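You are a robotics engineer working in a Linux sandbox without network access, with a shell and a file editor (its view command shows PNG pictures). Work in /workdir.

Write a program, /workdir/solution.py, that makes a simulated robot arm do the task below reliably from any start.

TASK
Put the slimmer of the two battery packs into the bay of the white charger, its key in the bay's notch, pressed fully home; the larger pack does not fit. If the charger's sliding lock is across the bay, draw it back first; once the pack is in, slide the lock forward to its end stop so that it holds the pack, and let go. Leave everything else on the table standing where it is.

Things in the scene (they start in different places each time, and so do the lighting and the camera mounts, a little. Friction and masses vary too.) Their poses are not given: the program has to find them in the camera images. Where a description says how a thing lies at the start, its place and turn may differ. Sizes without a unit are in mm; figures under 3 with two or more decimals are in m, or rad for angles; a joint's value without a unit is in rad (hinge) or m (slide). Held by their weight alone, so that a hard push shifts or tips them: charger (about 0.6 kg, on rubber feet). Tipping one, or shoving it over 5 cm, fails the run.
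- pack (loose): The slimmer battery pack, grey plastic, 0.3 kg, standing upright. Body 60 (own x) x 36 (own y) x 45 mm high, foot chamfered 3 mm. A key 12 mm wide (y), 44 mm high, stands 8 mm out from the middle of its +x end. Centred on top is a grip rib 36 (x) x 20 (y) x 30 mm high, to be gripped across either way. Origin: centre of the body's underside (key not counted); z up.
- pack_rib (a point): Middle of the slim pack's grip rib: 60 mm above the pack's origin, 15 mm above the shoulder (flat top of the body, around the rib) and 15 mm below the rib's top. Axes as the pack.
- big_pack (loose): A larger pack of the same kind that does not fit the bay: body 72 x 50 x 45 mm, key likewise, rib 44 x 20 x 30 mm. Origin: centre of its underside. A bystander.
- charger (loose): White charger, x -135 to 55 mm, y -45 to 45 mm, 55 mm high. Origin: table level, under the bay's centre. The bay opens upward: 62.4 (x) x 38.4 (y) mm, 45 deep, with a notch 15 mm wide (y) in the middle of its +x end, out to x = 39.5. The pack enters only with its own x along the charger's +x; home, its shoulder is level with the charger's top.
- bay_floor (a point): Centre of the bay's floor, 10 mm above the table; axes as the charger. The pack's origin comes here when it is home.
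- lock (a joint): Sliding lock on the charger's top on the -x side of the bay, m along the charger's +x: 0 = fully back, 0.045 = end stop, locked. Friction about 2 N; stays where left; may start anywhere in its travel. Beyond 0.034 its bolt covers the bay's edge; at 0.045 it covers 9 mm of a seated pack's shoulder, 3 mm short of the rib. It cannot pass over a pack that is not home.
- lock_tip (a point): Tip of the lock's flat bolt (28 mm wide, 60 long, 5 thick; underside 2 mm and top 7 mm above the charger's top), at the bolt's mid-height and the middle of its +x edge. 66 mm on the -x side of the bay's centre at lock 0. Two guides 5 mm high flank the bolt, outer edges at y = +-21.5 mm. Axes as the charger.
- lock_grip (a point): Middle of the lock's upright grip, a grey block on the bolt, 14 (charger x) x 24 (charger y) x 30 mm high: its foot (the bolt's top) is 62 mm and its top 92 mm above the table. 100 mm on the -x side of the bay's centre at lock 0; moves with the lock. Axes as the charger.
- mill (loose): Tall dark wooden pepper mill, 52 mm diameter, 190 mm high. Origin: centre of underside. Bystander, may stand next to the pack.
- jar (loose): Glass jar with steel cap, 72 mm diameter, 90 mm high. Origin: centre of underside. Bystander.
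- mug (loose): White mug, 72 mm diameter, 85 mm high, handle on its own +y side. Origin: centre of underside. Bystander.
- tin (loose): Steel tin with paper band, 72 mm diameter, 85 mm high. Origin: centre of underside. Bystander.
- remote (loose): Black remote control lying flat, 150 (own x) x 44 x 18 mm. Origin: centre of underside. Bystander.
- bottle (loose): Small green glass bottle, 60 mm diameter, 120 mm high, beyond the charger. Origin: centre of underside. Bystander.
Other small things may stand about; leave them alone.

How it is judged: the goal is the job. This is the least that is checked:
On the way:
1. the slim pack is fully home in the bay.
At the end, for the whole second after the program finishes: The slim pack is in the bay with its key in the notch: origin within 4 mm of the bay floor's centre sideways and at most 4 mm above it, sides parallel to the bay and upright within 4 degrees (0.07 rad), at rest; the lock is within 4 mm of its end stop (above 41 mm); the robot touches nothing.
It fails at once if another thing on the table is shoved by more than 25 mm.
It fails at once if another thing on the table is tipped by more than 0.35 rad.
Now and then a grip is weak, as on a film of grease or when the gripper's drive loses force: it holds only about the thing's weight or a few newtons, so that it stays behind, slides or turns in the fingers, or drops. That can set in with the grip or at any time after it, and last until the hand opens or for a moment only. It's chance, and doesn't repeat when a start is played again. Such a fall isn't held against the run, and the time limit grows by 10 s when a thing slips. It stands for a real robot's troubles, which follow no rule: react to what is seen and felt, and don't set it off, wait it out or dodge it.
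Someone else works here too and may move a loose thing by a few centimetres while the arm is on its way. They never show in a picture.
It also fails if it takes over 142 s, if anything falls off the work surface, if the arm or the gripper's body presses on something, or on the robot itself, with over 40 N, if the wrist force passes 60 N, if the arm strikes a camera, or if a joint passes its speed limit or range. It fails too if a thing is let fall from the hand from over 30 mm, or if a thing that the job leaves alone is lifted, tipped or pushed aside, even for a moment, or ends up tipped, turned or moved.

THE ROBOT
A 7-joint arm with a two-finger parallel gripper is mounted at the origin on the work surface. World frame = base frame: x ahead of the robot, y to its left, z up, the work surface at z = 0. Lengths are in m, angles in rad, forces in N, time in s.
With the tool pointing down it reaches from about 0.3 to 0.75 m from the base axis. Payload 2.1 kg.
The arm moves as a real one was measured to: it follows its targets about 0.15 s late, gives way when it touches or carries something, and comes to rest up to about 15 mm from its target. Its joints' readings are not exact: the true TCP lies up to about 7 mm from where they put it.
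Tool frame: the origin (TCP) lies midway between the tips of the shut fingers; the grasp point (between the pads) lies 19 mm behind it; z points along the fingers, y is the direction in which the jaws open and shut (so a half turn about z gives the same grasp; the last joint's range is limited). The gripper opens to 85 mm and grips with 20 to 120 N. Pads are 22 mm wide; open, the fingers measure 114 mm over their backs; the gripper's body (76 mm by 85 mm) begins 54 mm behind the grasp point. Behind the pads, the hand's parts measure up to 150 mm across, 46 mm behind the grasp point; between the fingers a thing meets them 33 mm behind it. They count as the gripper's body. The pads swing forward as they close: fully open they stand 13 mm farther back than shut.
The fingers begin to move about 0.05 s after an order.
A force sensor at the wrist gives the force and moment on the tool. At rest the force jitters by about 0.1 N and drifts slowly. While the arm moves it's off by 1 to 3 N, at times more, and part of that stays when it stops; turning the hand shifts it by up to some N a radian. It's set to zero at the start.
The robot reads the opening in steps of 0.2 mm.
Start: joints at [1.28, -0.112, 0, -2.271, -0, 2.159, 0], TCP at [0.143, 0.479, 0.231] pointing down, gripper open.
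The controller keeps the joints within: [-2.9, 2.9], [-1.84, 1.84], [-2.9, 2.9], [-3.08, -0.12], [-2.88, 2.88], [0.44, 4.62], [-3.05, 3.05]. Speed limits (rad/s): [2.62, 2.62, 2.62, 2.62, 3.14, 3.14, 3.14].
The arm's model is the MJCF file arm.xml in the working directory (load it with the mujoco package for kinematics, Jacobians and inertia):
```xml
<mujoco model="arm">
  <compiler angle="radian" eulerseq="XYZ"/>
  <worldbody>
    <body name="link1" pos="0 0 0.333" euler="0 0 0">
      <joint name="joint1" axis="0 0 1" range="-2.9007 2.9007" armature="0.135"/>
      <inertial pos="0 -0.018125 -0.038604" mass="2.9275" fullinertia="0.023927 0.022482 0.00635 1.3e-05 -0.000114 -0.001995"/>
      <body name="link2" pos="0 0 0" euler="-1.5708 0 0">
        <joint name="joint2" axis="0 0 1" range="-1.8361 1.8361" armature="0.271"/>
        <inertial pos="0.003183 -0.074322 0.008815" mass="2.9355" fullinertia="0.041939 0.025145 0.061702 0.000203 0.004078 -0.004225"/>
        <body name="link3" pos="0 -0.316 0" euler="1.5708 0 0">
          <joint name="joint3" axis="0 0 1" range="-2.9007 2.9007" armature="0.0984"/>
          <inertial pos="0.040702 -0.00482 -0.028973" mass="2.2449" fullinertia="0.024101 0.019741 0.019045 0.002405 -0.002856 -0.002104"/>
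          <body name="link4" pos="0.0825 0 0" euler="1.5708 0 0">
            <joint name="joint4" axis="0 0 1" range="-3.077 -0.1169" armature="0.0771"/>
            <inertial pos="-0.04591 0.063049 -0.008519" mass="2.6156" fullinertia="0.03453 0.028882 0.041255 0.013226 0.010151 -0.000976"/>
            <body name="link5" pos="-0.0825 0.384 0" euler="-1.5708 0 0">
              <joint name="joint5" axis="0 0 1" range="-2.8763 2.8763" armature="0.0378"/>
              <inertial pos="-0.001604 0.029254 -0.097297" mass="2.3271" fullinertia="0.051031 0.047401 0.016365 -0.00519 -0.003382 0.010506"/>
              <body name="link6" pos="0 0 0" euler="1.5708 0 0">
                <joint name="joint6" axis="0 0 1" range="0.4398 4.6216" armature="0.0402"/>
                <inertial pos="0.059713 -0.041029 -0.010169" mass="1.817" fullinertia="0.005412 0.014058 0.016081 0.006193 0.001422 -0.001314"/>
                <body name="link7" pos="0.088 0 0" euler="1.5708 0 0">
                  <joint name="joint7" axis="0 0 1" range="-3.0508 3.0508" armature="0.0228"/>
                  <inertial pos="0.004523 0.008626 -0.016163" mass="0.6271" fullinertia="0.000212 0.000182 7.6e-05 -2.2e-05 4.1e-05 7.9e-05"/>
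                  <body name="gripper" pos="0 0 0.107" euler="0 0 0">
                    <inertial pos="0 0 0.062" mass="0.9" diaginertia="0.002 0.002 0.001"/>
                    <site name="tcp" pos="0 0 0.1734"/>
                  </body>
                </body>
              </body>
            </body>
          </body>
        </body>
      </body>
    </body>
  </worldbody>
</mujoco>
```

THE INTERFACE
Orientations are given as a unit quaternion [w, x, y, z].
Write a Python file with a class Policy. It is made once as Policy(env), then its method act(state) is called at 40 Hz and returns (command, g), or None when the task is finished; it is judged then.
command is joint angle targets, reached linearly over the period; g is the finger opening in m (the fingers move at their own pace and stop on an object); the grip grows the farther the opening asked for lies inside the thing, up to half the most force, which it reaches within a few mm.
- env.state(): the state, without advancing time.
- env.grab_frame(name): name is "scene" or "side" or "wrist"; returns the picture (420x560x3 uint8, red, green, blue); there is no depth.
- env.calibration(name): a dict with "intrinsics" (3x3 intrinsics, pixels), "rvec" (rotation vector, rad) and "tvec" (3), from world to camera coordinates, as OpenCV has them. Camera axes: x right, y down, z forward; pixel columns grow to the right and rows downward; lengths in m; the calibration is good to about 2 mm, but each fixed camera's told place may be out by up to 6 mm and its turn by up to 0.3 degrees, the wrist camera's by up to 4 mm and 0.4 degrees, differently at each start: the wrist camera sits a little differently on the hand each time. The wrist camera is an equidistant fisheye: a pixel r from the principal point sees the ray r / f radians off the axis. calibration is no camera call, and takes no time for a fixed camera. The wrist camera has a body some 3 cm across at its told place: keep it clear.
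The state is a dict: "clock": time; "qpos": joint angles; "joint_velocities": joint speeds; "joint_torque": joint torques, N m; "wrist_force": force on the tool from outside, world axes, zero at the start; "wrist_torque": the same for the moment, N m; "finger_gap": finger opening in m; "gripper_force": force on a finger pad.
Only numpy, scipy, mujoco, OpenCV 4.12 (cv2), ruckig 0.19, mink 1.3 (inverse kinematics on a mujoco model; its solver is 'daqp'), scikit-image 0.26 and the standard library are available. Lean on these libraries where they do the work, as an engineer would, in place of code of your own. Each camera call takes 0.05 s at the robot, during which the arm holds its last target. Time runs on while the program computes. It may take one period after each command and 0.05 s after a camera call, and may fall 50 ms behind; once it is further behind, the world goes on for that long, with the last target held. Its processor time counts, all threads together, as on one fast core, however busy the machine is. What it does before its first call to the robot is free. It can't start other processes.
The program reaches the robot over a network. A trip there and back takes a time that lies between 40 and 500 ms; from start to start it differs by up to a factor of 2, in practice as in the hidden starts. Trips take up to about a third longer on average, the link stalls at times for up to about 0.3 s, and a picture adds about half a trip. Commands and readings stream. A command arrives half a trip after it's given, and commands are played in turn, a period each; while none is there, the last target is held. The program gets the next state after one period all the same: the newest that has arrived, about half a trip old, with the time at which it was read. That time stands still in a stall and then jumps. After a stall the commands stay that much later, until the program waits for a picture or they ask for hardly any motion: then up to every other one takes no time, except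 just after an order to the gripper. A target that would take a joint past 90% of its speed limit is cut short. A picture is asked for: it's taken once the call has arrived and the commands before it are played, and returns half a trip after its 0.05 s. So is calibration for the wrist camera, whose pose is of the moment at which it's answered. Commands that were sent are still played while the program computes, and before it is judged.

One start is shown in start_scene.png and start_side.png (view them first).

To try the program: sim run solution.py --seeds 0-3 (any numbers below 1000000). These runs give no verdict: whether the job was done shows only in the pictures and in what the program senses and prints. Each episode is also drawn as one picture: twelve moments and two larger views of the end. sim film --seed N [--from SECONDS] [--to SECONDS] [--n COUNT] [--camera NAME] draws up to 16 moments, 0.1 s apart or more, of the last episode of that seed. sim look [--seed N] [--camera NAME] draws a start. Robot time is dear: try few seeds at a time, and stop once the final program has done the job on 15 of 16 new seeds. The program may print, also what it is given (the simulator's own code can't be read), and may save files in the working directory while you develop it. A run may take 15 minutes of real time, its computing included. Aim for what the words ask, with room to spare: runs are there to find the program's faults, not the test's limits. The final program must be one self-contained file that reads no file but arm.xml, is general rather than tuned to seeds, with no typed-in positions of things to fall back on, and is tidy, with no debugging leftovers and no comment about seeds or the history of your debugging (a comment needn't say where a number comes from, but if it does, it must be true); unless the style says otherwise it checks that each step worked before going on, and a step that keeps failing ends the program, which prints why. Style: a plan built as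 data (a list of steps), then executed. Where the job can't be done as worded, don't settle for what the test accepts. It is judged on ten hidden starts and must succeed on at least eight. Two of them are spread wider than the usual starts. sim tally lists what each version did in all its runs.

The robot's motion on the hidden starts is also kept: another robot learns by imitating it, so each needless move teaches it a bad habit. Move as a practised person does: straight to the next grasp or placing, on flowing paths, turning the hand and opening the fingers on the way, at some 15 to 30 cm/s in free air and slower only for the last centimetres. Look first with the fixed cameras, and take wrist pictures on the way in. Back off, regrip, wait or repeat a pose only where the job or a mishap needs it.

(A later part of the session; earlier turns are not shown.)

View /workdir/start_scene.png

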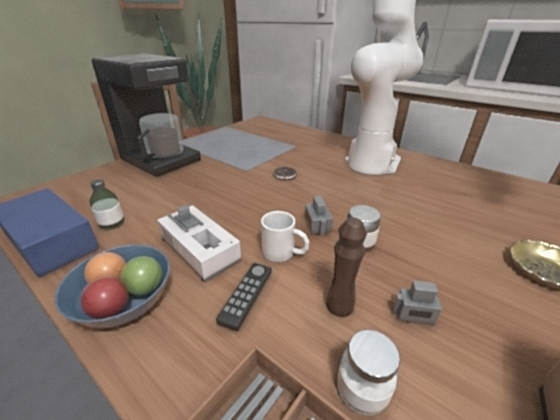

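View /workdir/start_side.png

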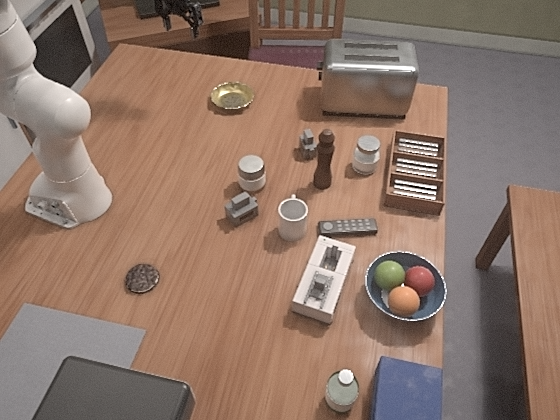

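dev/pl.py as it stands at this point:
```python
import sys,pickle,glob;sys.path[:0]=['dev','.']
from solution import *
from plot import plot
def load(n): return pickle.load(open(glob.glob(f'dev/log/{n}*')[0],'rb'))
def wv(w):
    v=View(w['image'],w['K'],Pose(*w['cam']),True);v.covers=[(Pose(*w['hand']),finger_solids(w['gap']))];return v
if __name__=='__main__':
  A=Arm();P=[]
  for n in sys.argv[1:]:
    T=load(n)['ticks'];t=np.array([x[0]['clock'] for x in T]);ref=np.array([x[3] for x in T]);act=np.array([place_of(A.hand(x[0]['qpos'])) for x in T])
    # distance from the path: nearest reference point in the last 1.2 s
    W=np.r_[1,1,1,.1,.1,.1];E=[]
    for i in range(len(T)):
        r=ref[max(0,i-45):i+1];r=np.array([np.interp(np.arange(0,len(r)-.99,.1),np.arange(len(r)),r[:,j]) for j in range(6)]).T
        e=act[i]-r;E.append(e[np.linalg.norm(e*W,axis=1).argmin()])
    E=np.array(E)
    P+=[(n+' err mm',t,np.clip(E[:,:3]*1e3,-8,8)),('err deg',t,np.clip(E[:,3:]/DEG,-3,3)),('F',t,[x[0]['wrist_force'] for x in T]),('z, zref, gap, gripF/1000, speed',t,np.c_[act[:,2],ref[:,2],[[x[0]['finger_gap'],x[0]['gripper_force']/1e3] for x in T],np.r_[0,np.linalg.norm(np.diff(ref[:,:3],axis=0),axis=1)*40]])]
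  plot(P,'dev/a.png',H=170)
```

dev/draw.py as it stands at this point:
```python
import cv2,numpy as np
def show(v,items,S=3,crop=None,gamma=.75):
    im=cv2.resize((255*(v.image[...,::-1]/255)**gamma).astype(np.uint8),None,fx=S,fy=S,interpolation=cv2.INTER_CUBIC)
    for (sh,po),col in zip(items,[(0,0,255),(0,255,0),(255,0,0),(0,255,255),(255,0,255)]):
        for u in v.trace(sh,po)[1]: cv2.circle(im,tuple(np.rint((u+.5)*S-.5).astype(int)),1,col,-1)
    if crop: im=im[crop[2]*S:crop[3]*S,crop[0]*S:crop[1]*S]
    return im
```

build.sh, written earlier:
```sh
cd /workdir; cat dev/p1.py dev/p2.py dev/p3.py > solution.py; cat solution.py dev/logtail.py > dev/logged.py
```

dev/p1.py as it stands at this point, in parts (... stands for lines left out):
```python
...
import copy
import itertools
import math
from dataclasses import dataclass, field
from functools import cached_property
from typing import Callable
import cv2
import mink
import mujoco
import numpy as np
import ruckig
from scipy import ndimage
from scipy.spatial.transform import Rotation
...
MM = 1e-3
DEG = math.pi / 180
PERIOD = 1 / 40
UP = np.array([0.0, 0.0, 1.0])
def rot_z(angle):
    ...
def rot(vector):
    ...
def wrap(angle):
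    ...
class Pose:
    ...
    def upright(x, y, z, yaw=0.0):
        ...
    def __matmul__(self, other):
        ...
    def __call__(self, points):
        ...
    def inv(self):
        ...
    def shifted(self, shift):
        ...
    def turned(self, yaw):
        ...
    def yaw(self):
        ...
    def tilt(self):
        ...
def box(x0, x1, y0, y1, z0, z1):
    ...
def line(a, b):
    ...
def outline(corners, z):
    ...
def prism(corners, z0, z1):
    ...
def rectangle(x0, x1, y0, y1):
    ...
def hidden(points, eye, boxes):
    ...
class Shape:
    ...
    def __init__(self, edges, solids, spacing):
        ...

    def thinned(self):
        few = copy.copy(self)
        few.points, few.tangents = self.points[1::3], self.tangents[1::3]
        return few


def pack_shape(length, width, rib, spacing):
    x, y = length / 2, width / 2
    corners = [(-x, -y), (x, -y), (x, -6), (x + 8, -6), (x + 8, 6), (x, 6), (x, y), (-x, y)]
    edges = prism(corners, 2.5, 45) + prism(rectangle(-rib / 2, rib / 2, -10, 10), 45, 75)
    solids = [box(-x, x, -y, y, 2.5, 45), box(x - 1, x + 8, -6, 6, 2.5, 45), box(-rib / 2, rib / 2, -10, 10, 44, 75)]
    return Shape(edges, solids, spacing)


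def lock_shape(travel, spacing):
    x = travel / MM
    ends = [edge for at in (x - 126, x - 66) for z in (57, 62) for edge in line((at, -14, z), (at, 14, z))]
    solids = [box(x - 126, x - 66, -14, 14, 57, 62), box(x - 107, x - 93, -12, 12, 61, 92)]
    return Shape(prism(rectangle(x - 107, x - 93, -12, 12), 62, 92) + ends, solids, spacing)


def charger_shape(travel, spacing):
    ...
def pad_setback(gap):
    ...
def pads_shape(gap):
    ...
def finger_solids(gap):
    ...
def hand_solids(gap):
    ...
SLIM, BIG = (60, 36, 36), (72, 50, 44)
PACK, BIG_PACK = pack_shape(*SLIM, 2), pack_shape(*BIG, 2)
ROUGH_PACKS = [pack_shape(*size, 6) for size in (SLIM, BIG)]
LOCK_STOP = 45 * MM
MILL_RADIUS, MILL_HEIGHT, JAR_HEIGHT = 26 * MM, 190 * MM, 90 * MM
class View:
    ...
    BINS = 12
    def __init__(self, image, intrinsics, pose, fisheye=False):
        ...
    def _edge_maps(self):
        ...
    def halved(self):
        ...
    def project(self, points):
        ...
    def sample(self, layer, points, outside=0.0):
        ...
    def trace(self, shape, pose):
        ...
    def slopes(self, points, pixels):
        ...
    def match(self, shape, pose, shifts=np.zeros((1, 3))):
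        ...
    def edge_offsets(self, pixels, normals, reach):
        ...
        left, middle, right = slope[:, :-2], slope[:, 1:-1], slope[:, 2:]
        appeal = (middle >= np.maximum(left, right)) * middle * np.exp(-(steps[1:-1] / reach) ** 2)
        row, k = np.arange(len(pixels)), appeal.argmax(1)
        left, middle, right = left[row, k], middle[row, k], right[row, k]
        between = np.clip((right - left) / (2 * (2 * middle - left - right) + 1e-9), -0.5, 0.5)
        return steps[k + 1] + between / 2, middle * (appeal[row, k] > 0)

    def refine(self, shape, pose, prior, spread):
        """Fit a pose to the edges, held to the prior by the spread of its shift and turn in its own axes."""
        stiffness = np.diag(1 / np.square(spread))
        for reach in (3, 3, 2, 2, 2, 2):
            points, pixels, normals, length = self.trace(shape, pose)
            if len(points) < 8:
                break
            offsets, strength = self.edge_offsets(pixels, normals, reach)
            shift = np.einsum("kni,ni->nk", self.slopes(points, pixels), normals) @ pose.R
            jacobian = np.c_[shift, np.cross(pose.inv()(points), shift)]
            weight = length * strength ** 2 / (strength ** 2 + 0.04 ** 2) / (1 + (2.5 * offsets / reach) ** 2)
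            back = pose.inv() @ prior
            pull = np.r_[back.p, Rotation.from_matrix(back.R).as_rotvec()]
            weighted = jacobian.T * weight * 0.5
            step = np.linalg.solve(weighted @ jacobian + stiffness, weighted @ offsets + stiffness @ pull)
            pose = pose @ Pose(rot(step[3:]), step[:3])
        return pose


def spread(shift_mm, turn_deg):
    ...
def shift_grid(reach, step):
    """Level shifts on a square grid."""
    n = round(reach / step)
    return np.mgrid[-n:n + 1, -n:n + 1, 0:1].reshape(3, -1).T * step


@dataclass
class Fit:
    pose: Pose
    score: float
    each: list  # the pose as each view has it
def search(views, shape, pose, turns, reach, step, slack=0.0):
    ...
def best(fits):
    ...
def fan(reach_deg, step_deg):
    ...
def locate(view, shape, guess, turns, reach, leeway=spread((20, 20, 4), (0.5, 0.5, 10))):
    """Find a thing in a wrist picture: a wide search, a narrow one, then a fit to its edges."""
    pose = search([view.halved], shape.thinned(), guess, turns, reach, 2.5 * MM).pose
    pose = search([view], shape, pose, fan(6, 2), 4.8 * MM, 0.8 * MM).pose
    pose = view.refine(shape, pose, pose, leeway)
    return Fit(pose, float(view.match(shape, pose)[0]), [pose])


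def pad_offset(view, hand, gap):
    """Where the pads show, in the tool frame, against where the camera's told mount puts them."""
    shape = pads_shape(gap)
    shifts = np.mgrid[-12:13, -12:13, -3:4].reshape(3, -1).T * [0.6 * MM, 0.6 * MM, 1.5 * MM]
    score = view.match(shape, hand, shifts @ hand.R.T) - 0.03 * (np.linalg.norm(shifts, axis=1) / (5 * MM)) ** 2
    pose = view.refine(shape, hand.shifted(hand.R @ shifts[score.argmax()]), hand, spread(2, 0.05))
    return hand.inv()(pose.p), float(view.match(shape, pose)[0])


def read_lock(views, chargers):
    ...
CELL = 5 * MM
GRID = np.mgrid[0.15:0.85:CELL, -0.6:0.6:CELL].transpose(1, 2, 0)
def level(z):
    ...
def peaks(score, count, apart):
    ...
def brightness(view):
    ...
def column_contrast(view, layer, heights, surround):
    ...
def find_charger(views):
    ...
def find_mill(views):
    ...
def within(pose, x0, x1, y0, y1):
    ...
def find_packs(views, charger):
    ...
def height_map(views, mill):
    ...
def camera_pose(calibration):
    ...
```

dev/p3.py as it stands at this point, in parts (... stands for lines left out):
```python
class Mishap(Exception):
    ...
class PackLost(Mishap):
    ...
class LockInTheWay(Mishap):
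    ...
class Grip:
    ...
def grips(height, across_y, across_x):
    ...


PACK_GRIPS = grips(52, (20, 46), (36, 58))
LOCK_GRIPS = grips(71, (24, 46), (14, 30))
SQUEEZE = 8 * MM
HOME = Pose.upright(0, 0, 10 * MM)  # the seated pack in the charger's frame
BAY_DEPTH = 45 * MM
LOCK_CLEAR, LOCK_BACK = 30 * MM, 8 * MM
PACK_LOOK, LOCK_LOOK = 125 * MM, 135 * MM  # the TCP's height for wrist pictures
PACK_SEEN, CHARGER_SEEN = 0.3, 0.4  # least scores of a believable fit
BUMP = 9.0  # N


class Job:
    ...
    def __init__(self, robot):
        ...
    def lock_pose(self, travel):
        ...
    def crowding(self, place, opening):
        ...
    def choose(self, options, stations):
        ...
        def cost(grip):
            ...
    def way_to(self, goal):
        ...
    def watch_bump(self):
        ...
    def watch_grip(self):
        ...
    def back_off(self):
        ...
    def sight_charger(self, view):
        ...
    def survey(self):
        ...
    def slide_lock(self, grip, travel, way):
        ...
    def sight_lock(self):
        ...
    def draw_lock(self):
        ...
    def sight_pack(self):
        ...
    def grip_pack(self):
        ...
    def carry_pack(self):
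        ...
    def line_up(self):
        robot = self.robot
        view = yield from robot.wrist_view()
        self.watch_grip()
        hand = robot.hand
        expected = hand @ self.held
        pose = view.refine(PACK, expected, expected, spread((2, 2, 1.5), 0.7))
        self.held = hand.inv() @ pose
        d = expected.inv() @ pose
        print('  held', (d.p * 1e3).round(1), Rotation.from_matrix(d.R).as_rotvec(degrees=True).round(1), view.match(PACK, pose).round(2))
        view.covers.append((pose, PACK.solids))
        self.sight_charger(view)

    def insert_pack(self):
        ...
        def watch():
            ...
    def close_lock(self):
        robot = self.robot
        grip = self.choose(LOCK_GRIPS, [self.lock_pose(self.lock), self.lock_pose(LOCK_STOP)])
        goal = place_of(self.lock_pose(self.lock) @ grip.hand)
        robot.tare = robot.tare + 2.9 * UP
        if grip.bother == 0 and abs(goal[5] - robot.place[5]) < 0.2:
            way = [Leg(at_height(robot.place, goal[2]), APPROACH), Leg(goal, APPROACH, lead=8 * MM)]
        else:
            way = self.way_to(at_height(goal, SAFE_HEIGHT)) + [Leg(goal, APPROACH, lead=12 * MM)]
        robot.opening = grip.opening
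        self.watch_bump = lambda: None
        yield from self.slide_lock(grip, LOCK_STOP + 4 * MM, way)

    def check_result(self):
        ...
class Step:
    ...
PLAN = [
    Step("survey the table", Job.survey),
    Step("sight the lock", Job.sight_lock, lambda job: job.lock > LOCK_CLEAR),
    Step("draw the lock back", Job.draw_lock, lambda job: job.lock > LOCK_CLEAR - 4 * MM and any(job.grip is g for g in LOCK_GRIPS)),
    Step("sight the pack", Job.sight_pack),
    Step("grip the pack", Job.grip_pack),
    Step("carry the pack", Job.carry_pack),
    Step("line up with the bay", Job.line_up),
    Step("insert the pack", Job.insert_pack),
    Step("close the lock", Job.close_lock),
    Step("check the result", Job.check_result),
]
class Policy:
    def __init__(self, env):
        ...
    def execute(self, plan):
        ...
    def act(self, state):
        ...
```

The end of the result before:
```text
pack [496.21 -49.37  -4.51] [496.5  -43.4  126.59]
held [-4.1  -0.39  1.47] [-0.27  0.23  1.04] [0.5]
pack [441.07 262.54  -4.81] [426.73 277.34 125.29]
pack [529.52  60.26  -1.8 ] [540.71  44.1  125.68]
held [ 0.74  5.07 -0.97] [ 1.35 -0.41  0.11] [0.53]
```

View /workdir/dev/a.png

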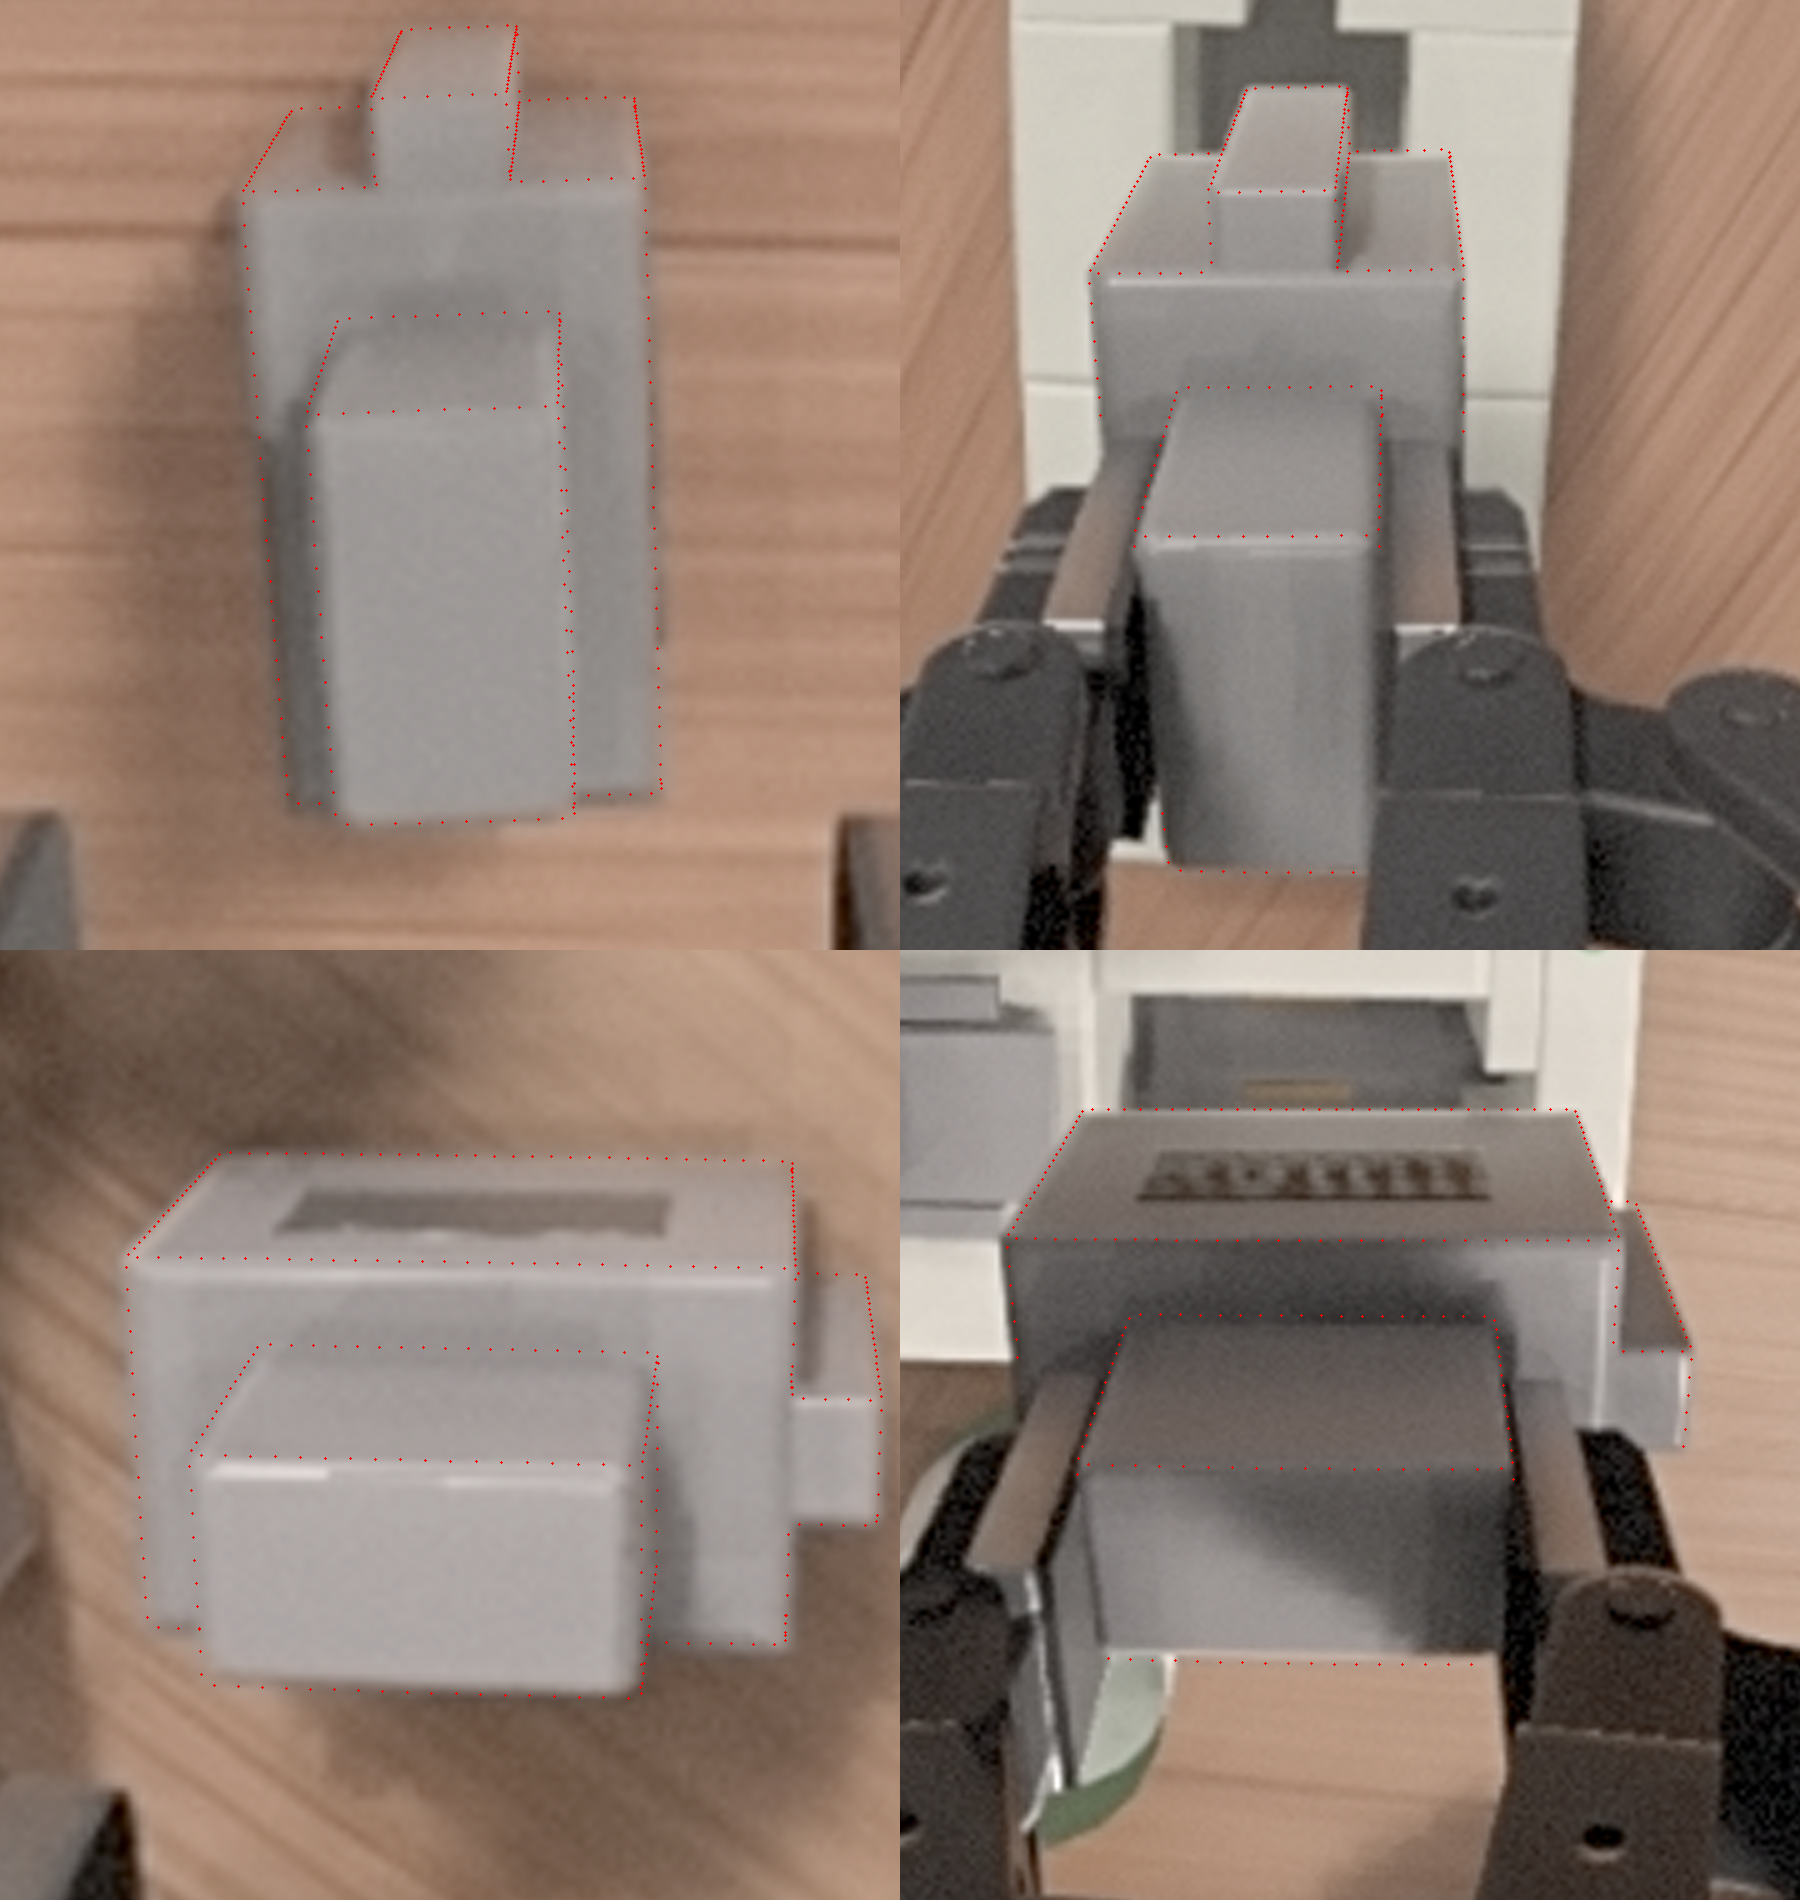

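```bash
cd /workdir; mkdir -p dev/w; for s in $(seq 100 123); do f=$(sim look --seed $s --camera wrist | awk '{print $2}'); mv $f dev/w/$s.png; done; cat > dev/t5.py <<'E'
from pl import *
from draw import show
np.set_printoptions(precision=2,suppress=True)
d=pickle.load(open('dev/st/000.pkl','rb'));A=Arm();h=A.hand(d['s1']['qpos']);c=d['wrist_cal'];O=[]
for f in sorted(glob.glob('dev/w/*')):
    v=View(cv2.imread(f)[...,::-1].copy(),c['intrinsics'],camera_pose(c),True);o,s=pad_offset(v,h,.085332);O.append(o*1e3);print(o*1e3,round(s,2))
print(np.mean(O,0),np.std(O,0))
E
python dev/t5.py
```

```text
[ 4.04 -0.25 -2.27] 0.76
[ 3.09 -0.84 -3.59] 0.75
[0.17 0.08 1.49] 0.73
[ 3.27 -2.37 -1.54] 0.7
[ 3.48  0.48 -2.81] 0.74
[ 0.68 -3.89 -2.57] 0.72
[ 1.34 -1.01 -2.89] 0.74
[ 1.89 -1.59 -0.43] 0.7
[ 4.4  -0.16  0.22] 0.76
[ 0.58 -4.3  -2.39] 0.74
[ 3.59 -0.45 -4.01] 0.74
[ 2.6  -1.2  -2.55] 0.74
[ 0.92 -2.71 -2.7 ] 0.72
[-1.67 -0.98 -1.62] 0.7
[ 2.91 -0.47  0.16] 0.71
[ 0.02 -0.36  1.83] 0.78
[-1.67  1.46 -1.3 ] 0.78
[ 0.24 -0.64  1.58] 0.71
[ 1.24  0.56 -0.48] 0.72
[ 5.4  -1.5  -3.77] 0.73
[ 1.04  1.36 -0.74] 0.74
[-0.85 -2.87 -3.17] 0.73
[ 2.69 -1.06  0.28] 0.72
[ 2.02 -0.01 -3.53] 0.73
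[ 1.73 -0.95 -1.53] [1.84 1.43 1.74]
```

```bash
cd /workdir; python - <<'E'
s=open('dev/p1.py').read()
a=s.index('def pack_shape');b=s.index('def lock_shape')
s=s[:a]+'''def pack_shape(length, width, rib, spacing):
    inset = 0.35  # the edges are rounded, so they show a little inside the stated sizes
    x, y, key, rib_x, rib_y, shoulder, top = np.array([length / 2, width / 2, 6, rib / 2, 10, 45, 75]) - inset
    corners = [(-x, -y), (x, -y), (x, -key), (x + 8, -key), (x + 8, key), (x, key), (x, y), (-x, y)]
    edges = prism(corners, 3, shoulder) + prism(rectangle(-rib_x, rib_x, -rib_y, rib_y), shoulder, top)
    solids = [box(-x, x, -y, y, 3, shoulder), box(0, x + 8, -key, key, 3, shoulder),
              box(-rib_x, rib_x, -rib_y, rib_y, 40, top)]
    return Shape(edges, solids, spacing)


'''+s[b:]
s=s.replace('''def pad_offset(''','''def locate_held(view, hand, held):
    """Find the pack between the fingers, where it may have slid or swung about the jaws' axis."""
    expected = hand @ held
    shifts = np.mgrid[-16:17, 0:1, -4:13].reshape(3, -1).T * [0.7 * MM, 0, 2 * MM]
    pads, guesses = np.array([0, 0, -10 * MM]), []
    for swing in fan(30, 3):
        turn = rot([0, swing, 0])
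        pose = hand @ Pose(turn, pads - turn @ pads) @ held
        score = view.match(PACK, pose, shifts @ hand.R.T) - 0.1 * abs(swing) - 2.0 * np.abs(shifts[:, 2])
        guesses.append(Fit(pose.shifted(hand.R @ shifts[score.argmax()]), score.max()))
    guess = best(guesses).pose
    steady = view.fit(PACK, guess, expected, spread((6, 6, 1.5), 0.6))
    slipped = view.fit(PACK, guess, guess, spread(4, 3))
    return slipped if slipped.score > steady.score + 0.04 else steady


def pad_offset(''')
s=s.replace("    def refine(self,","    def fit(self,").replace("            pose = pose @ Pose(rot(step[3:]), step[:3])\n        return pose","            pose = pose @ Pose(rot(step[3:]), step[:3])\n        return Fit(pose, float(self.match(shape, pose)[0]))")
s=s.replace('''    pose = view.refine(shape, pose, pose, leeway)
    return Fit(pose, float(view.match(shape, pose)[0]), [pose])''','''    return view.fit(shape, pose, pose, leeway)''')
s=s.replace('''    pose = view.refine(shape, hand.shifted(hand.R @ shifts[score.argmax()]), hand, spread(2, 0.05))
    return hand.inv()(pose.p), float(view.match(shape, pose)[0])''','''    fit = view.fit(shape, hand.shifted(hand.R @ shifts[score.argmax()]), hand, spread(2, 0.05))
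    return hand.inv()(fit.pose.p), fit.score''')
s=s.replace("    each: list  # the pose as each view has it","    each: list = None  # the pose as each of several views has it")
open('dev/p1.py','w').write(s)
s=open('dev/p3.py').read()
s=s.replace("pose = view.refine(PACK, expected, expected, spread((2, 2, 1.5), 0.7))","pose = locate_held(view, hand, self.held).pose").replace("LOCK_STOP + 4 * MM","LOCK_STOP + 5 * MM").replace("30 * MM, 8 * MM","31.5 * MM, 8 * MM")
open('dev/p3.py','w').write(s)
E
sh dev/build.sh; sim run dev/logged.py --seeds 1-4
```

```text
seed 1: ran (18.17 s, 0.53 s of it while the program computed)
  peaks (forces smoothed over 0.04 s; joint_speed as a share of its limit): {'wrist_N': 9.9, 'joint_speed': 0.46}
  printed:
      0.0 s  survey the table
      survey [ 0.557 -0.181  0.   ] 118 lock 0.00275 pack [ 0.498 -0.044  0.   ] 180 mill [0.605 0.2  ] trip 0.47159
      1.4 s  sight the pack
      pack [495.3 -48.7  -0.7] -177.9 0.45 0.41 0.23 mount [ 2.6  1.9 -3.5]
      5.3 s  grip the pack
      grip [-0.4  0.1  0.3] 0.018876 61.072694063186646 [-0.  -0.5  1.7]
      7.0 s  carry the pack
      8.7 s  line up with the bay
      held [-0.6 -0.5 -0.1] [-0.3  0.4  0.3] [0.52]
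      charger [ 554.5 -187.1    1.8] 116.0 0.69 (0.014750000000000001, 0.438160896773787)
      9.4 s  insert the pack
      seat [ 0.3  2.1 -1.5] [-2.9  2.6  9.7]
     12.5 s  close the lock
     15.2 s  check the result
      charger [ 5.542e+02 -1.869e+02  3.000e-01] 115.4 0.79 (0.043250000000000004, 0.3306124421602391)
      seated 0.470011023256691
    LOG 214229.45 [0.68, 1.09, 0.76, 0.9, 0.8, 0.91, 0.5, 0.17, -0.17, 0.0, -0.24, 0.0, -0.05, -0.02, 2.72, -0.17, -0.0, 2.95]
seed 2: ran (27.97 s, 0.62 s of it while the program computed)
  peaks (forces smoothed over 0.04 s; joint_speed as a share of its limit): {'wrist_N': 11.54, 'joint_speed': 0.63}; upsets: ['pack was moved 19 mm at 11.4 s']
  printed:
      0.0 s  survey the table
      survey [ 0.519 -0.083  0.   ] 68 lock 0.0385 pack [0.425 0.277 0.   ] 169 mill [0.475 0.35 ] trip 0.5962500000000001
      1.7 s  sight the lock
      charger [515.7 -98.3  -1.3] 66.8 0.79 (0.04, 0.3961418472644086)
      6.1 s  draw the lock back
      charger [516.8 -97.   -1.5] 66.8 0.62 (0.0105, 0.4054982881079398)
      9.0 s  sight the pack
      pack [441.  261.5  -2.7] 164.4 0.45 0.41 0.29 mount [ 3.7 -1.4 -3.2]
     12.5 s  grip the pack
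      grip [-0.4  0.7  0.5] 0.034944 62.28613257408142 [-2.4 -0.3  6.5]
     14.5 s  carry the pack
     17.0 s  line up with the bay
      held [-0.9 -0.2  0.9] [-0.   0.6 -0.1] [0.55]
      charger [ 5.147e+02 -9.670e+01  5.000e-01] 66.7 0.73 (0.011, 0.2901690738807841)
     18.0 s  insert the pack
      seat [-0.3  1.5 -1.2] [-4.2  2.3 11.4]
     21.2 s  close the lock
     24.7 s  check the result
      charger [515.2 -97.7  -1.2] 66.2 0.78 (0.0445, 0.4351449548511729)
      seated 0.5375559906947565
    LOG 214241.05 [0.62, 1.11, 0.76, 0.9, 0.8, 0.93, 0.49, 0.14, -0.17, 0.0, -0.23, 0.0, -0.0, -0.02, 2.84, -0.2, 0.01, 3.13]
seed 3: ran (19.97 s, 0.72 s of it while the program computed)
  peaks (forces smoothed over 0.04 s; joint_speed as a share of its limit): {'wrist_N': 8.39, 'joint_speed': 0.69}; upsets: ['pack was moved 25 mm at 3.9 s']
  printed:
      0.0 s  survey the table
      survey [ 0.577 -0.261  0.   ] 96 lock 0.0275 pack [0.542 0.044 0.   ] -53 mill [0.44  0.005] trip 0.4907949999999999
      1.4 s  sight the pack
      pack [530.8  60.9   1.3] 127.1 0.44 0.48 0.35 mount [ 1.  -0.6 -3.8]
      5.3 s  grip the pack
      grip [-0.3 -0.2  0.5] 0.034788 61.79148316383362 [-0.7  0.1  0.7]
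      7.3 s  carry the pack
      9.8 s  line up with the bay
      held [ 0.1  1.2 -1.9] [ 0.5  0.2 -0.2] [0.54]
      charger [ 573.2 -270.3    4.6] 95.0 0.72 (0.03075, 0.29955146701205254)
     10.6 s  insert the pack
      seat [ 0.1  2.2 -3.2] [-1.1  2.2  6. ]
     13.8 s  close the lock
     16.9 s  check the result
      charger [ 574.  -270.3    1.4] 94.7 0.78 (0.04525, 0.36280768390067647)
      seated 0.49500737990536486
    LOG 214231.74 [0.67, 1.14, 0.76, 0.93, 0.8, 0.9, 0.46, 0.19, -0.18, 0.0, -0.16, 0.0, -0.05, -0.02, 2.65, -0.16, 0.04, 3.15]
seed 4: ran (25.97 s, 0.9 s of it while the program computed)
  peaks (forces smoothed over 0.04 s; joint_speed as a share of its limit): {'wrist_N': 7.97, 'joint_speed': 0.34}
  printed:
      0.0 s  survey the table
      survey [ 0.478 -0.084  0.   ] 68 lock 0.034 pack [0.664 0.156 0.   ] 150 mill [0.465 0.295] trip 0.5387500000000001
      1.6 s  sight the lock
      charger [ 4.879e+02 -8.740e+01 -1.000e-01] 66.6 0.72 (0.03425, 0.37506599773251653)
      6.2 s  draw the lock back
      charger [488.1 -85.6  -0. ] 66.8 0.67 (0.01125, 0.39681785454654467)
      9.1 s  sight the pack
      pack [673.9 153.6  -2. ] 151.6 0.41 0.36 0.24 mount [ 0.3 -0.8  0.3]
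     12.2 s  grip the pack
      grip [-0.6 -0.1  0.3] 0.019032 59.46606159210205 [ 0.1 -0.2 -0.3]
     14.0 s  carry the pack
     16.3 s  line up with the bay
      held [-1.8 -0.1  2.3] [-0.5  0.8  0.8] [0.51]
      charger [487.9 -86.9   1.7] 66.5 0.78 (0.01175, 0.43486063812394227)
     17.2 s  insert the pack
      seat [-0.2  1.5 -2.3] [-3.2  2.   9.2]
     20.4 s  close the lock
     22.9 s  check the result
      charger [488.4 -86.4  -0. ] 66.6 0.75 (0.04475, 0.4211878391667301)
      seated 0.38631088971626854
    LOG 214241.23 [0.62, 1.13, 0.76, 0.87, 0.83, 0.92, 0.47, 0.12, -0.33, 0.0, -0.22, 0.06, 0.02, -0.01, 2.36, -0.11, 0.03, 2.93]
seed 1 drawn, picture: /workdir/pics/film_40_1.png
seed 2 drawn, picture: /workdir/pics/film_40_2.png
seed 3 drawn, picture: /workdir/pics/film_40_3.png
seed 4 drawn, picture: /workdir/pics/film_40_4.png
4 run
```

```bash
cd /workdir; python dev/pl.py 214229 214241.05 214241.23
```

View /workdir/dev/a.png

View /workdir/pics/film_40_2.png

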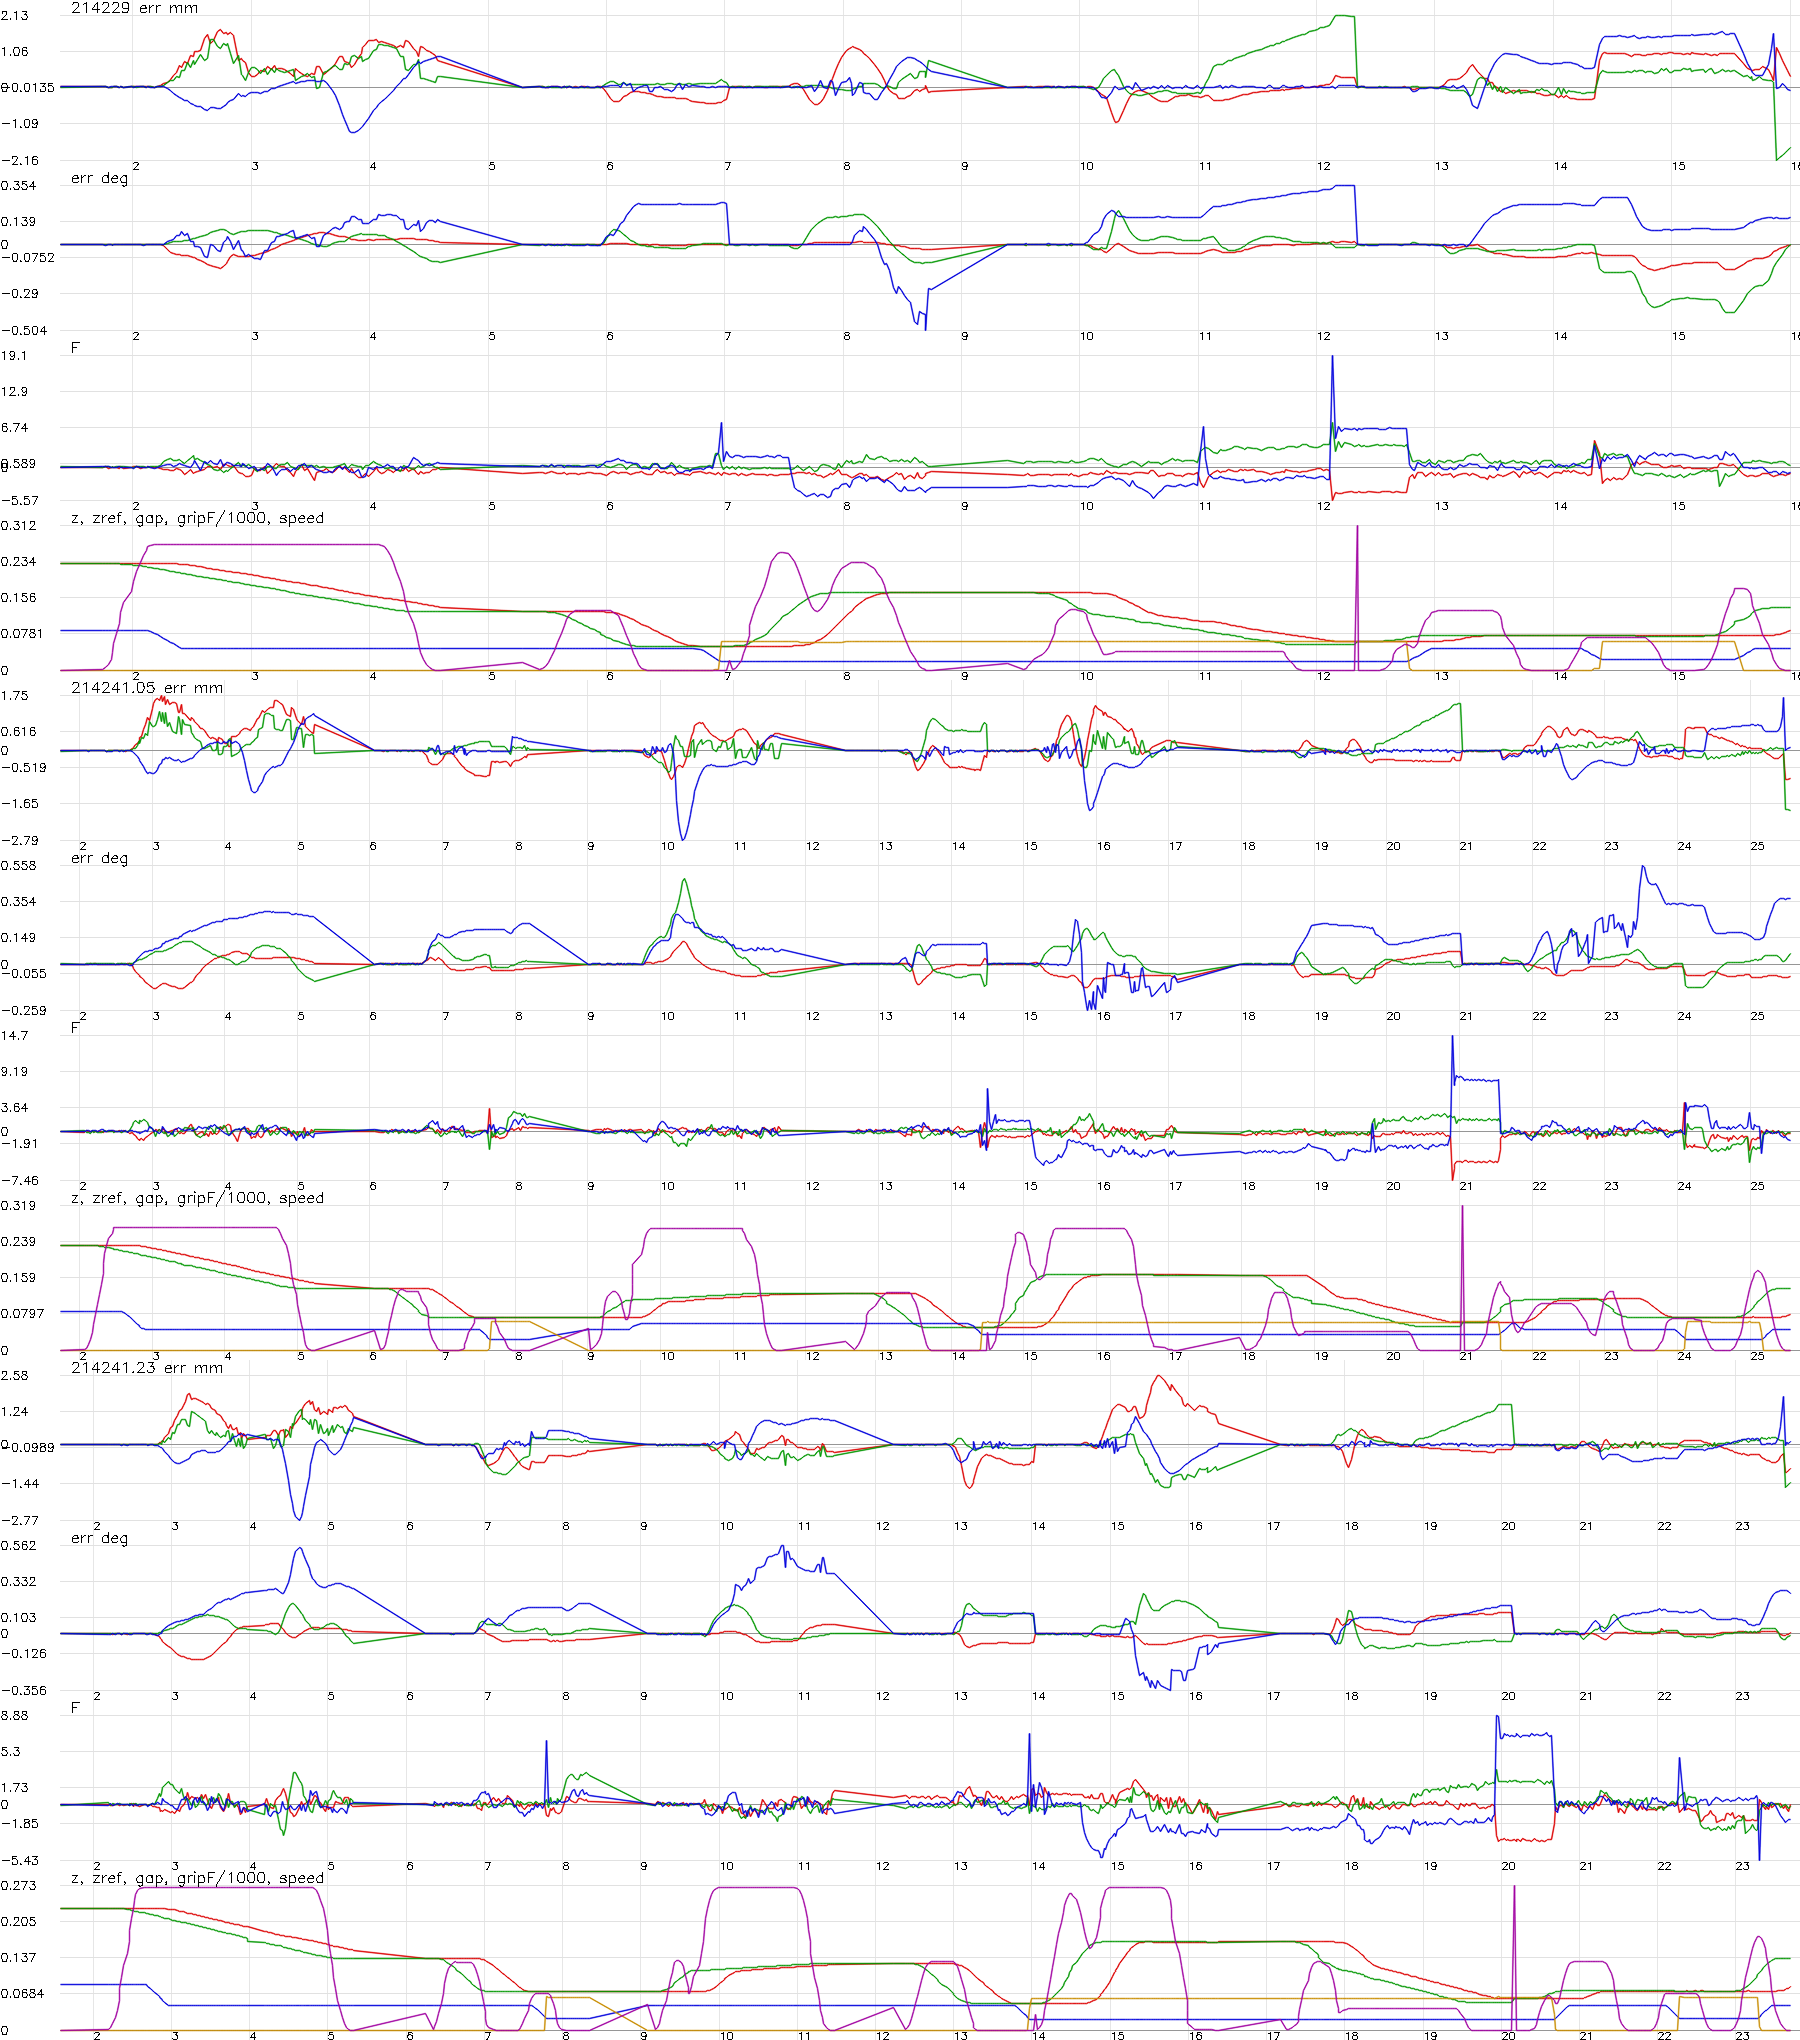

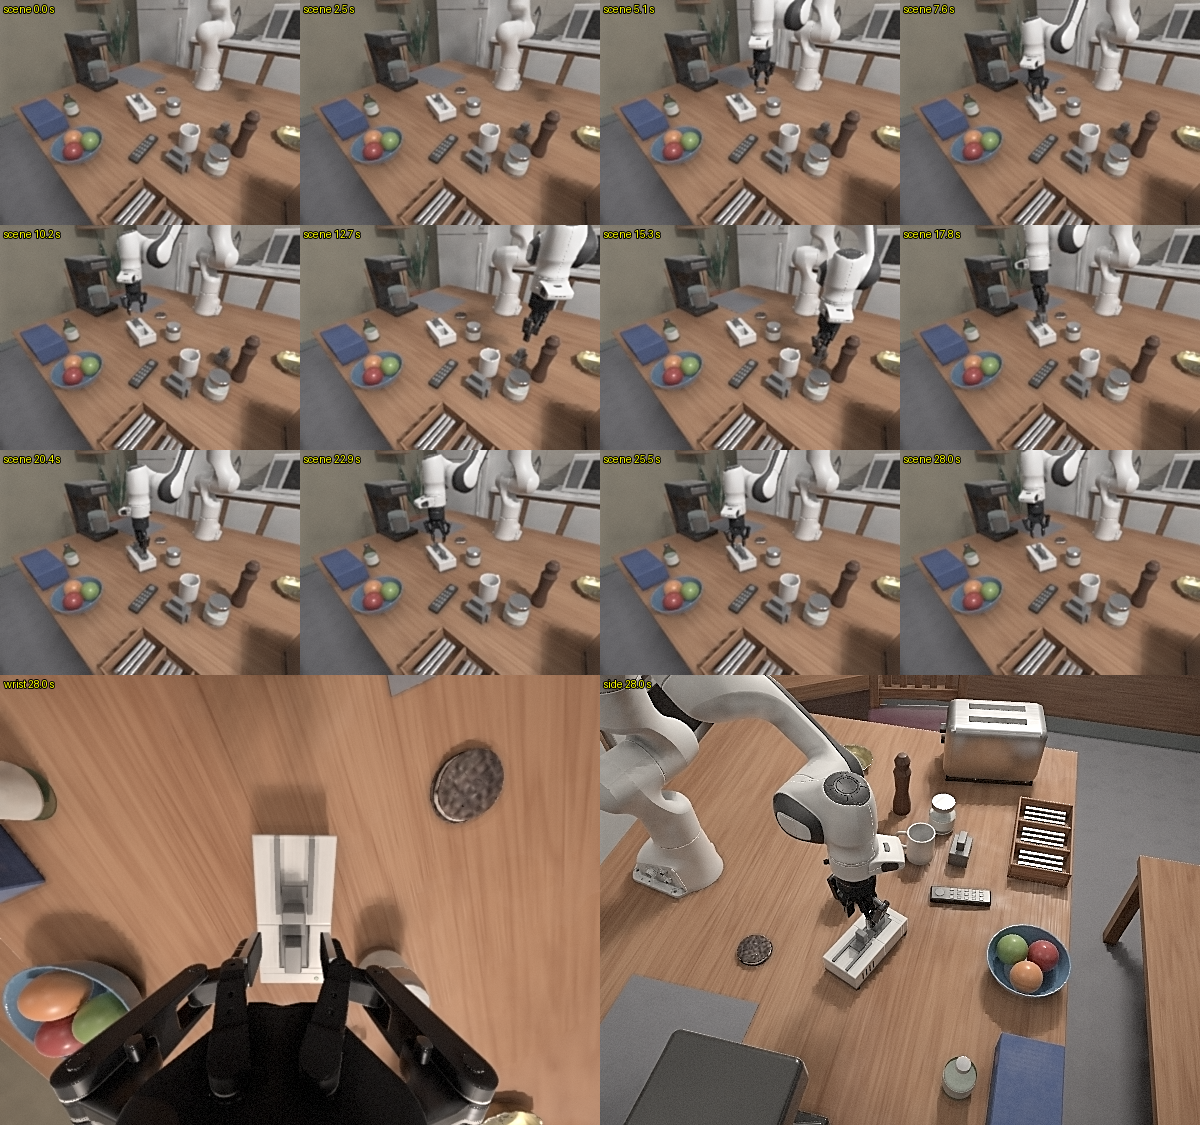

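```bash
cd /workdir; cat > dev/t6.py <<'E'
from pl import *
np.set_printoptions(precision=2,suppress=True,linewidth=150)
for n in sys.argv[1:]:
  print(n);L=load(n)
  for w in L['wrist']:
    v=wv(w);h=Pose(*w['hand']);pl=place_of(h)
    if np.linalg.norm(h.p[:2]-w['charger'][1][:2])<.11:
        if w['carrying']:
            p=locate_held(v,h,Pose(*w['held'])).pose;p2=v.fit(PACK,p,p,spread(5,5)).pose;v.covers.append((p,PACK.solids));print('   held',p.p*1e3,p.R[:2,2]/DEG,p2.p*1e3,p2.R[:2,2]/DEG)
        sh=charger_shape(w['lock'],3);f=locate(v,sh,Pose(*w['charger']),fan(8,4),.02);g=v.fit(sh,f.pose,f.pose,spread(20,5))
        print(' ch yaw',round(pl[5]/DEG),'z',round(pl[2]*1e3),f.pose([0,0,.055])*1e3,f.pose.R[:2,2]/DEG,'loose',g.pose([0,0,.055])*1e3,g.pose.R[:2,2]/DEG,round(f.score,2),round(g.score,2))
    else:
        f=locate(v,PACK,Pose(*w['pack']),fan(175,10),.05);f=best([f,locate(v,PACK,f.pose.turned(math.pi),[0],.01)]);g=v.fit(PACK,f.pose,f.pose,spread(20,5));print(' pk yaw',round(pl[5]/DEG),g.pose.p*1e3,g.pose.R[:2,2]/DEG)
E
python dev/t6.py 214229 214241.05 214231 214241.23
```

```text
214229
 pk yaw 0 [495.38 -49.25  -0.09] [-0.52  1.48]
   held [ 557.46 -181.65  113.81] [-0.48  0.2 ] [ 557.73 -181.55  113.88] [-0.69  0.18]
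 ch yaw -62 z 166 [ 554.32 -186.75   56.81] [-0.15  0.37] loose [ 554.32 -186.76   56.72] [-0.36  0.71] 0.69 0.69
 ch yaw -64 z 135 [ 554.03 -186.43   55.26] [-0.19  0.52] loose [ 554.02 -186.41   55.17] [-0.16  0.6 ] 0.79 0.79
214241.05
 ch yaw 68 z 135 [515.91 -97.72  53.67] [0.17 0.66] loose [515.91 -97.68  53.63] [0.06 0.88] 0.79 0.79
 ch yaw 67 z 71 [516.9  -96.75  53.49] [0.13 0.26] loose [516.87 -96.74  53.5 ] [0.33 0.12] 0.62 0.62
 pk yaw 79 [440.44 261.47  -6.55] [1.25 1.97]
   held [516.6  -96.9  113.57] [0.33 0.86] [516.33 -97.26 113.82] [0.58 1.57]
 ch yaw -23 z 165 [514.48 -96.37  55.49] [-0.25  0.33] loose [514.32 -96.5   56.16] [-0.96  0.15] 0.73 0.72
 ch yaw 67 z 135 [515.14 -96.9   53.8 ] [-0.01  0.79] loose [515.17 -96.87  53.81] [0.13 0.89] 0.78 0.79
214231
 pk yaw -143 [530.58  61.19   1.38] [ 0.19 -0.32]
   held [ 575.4  -260.74  112.04] [0.52 0.23] [ 575.45 -260.84  111.52] [0.68 0.42]
 ch yaw 6 z 166 [ 572.93 -270.38   59.56] [-0.23 -0.1 ] loose [ 572.63 -270.93   61.92] [-0.32 -1.47] 0.72 0.72
 ch yaw 95 z 135 [ 573.74 -269.12   56.35] [-0.28  1.18] loose [ 573.76 -269.06   56.38] [-0.01  1.52] 0.78 0.78
214241.23
 ch yaw 68 z 135 [488.05 -86.56  54.85] [0.16 0.84] loose [488.06 -86.54  54.89] [-0.1   1.19] 0.72 0.71
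 ch yaw 67 z 72 [488.14 -85.14  54.95] [-0.    0.46] loose [488.13 -85.13  55.11] [-0.09  0.36] 0.67 0.67
 pk yaw 150 [674.11 154.34  -1.98] [-0.36 -1.28]
   held [487.91 -85.97 116.3 ] [-0.16  1.38] [487.74 -86.06 116.56] [-0.13  1.4 ]
 ch yaw 67 z 166 [487.93 -86.25  56.71] [0.01 0.71] loose [487.85 -86.14  56.33] [-0.63  1.35] 0.78 0.78
 ch yaw 67 z 135 [488.41 -85.36  54.98] [0.03 1.07] loose [488.38 -85.33  54.93] [-0.39  1.36] 0.75 0.75
```

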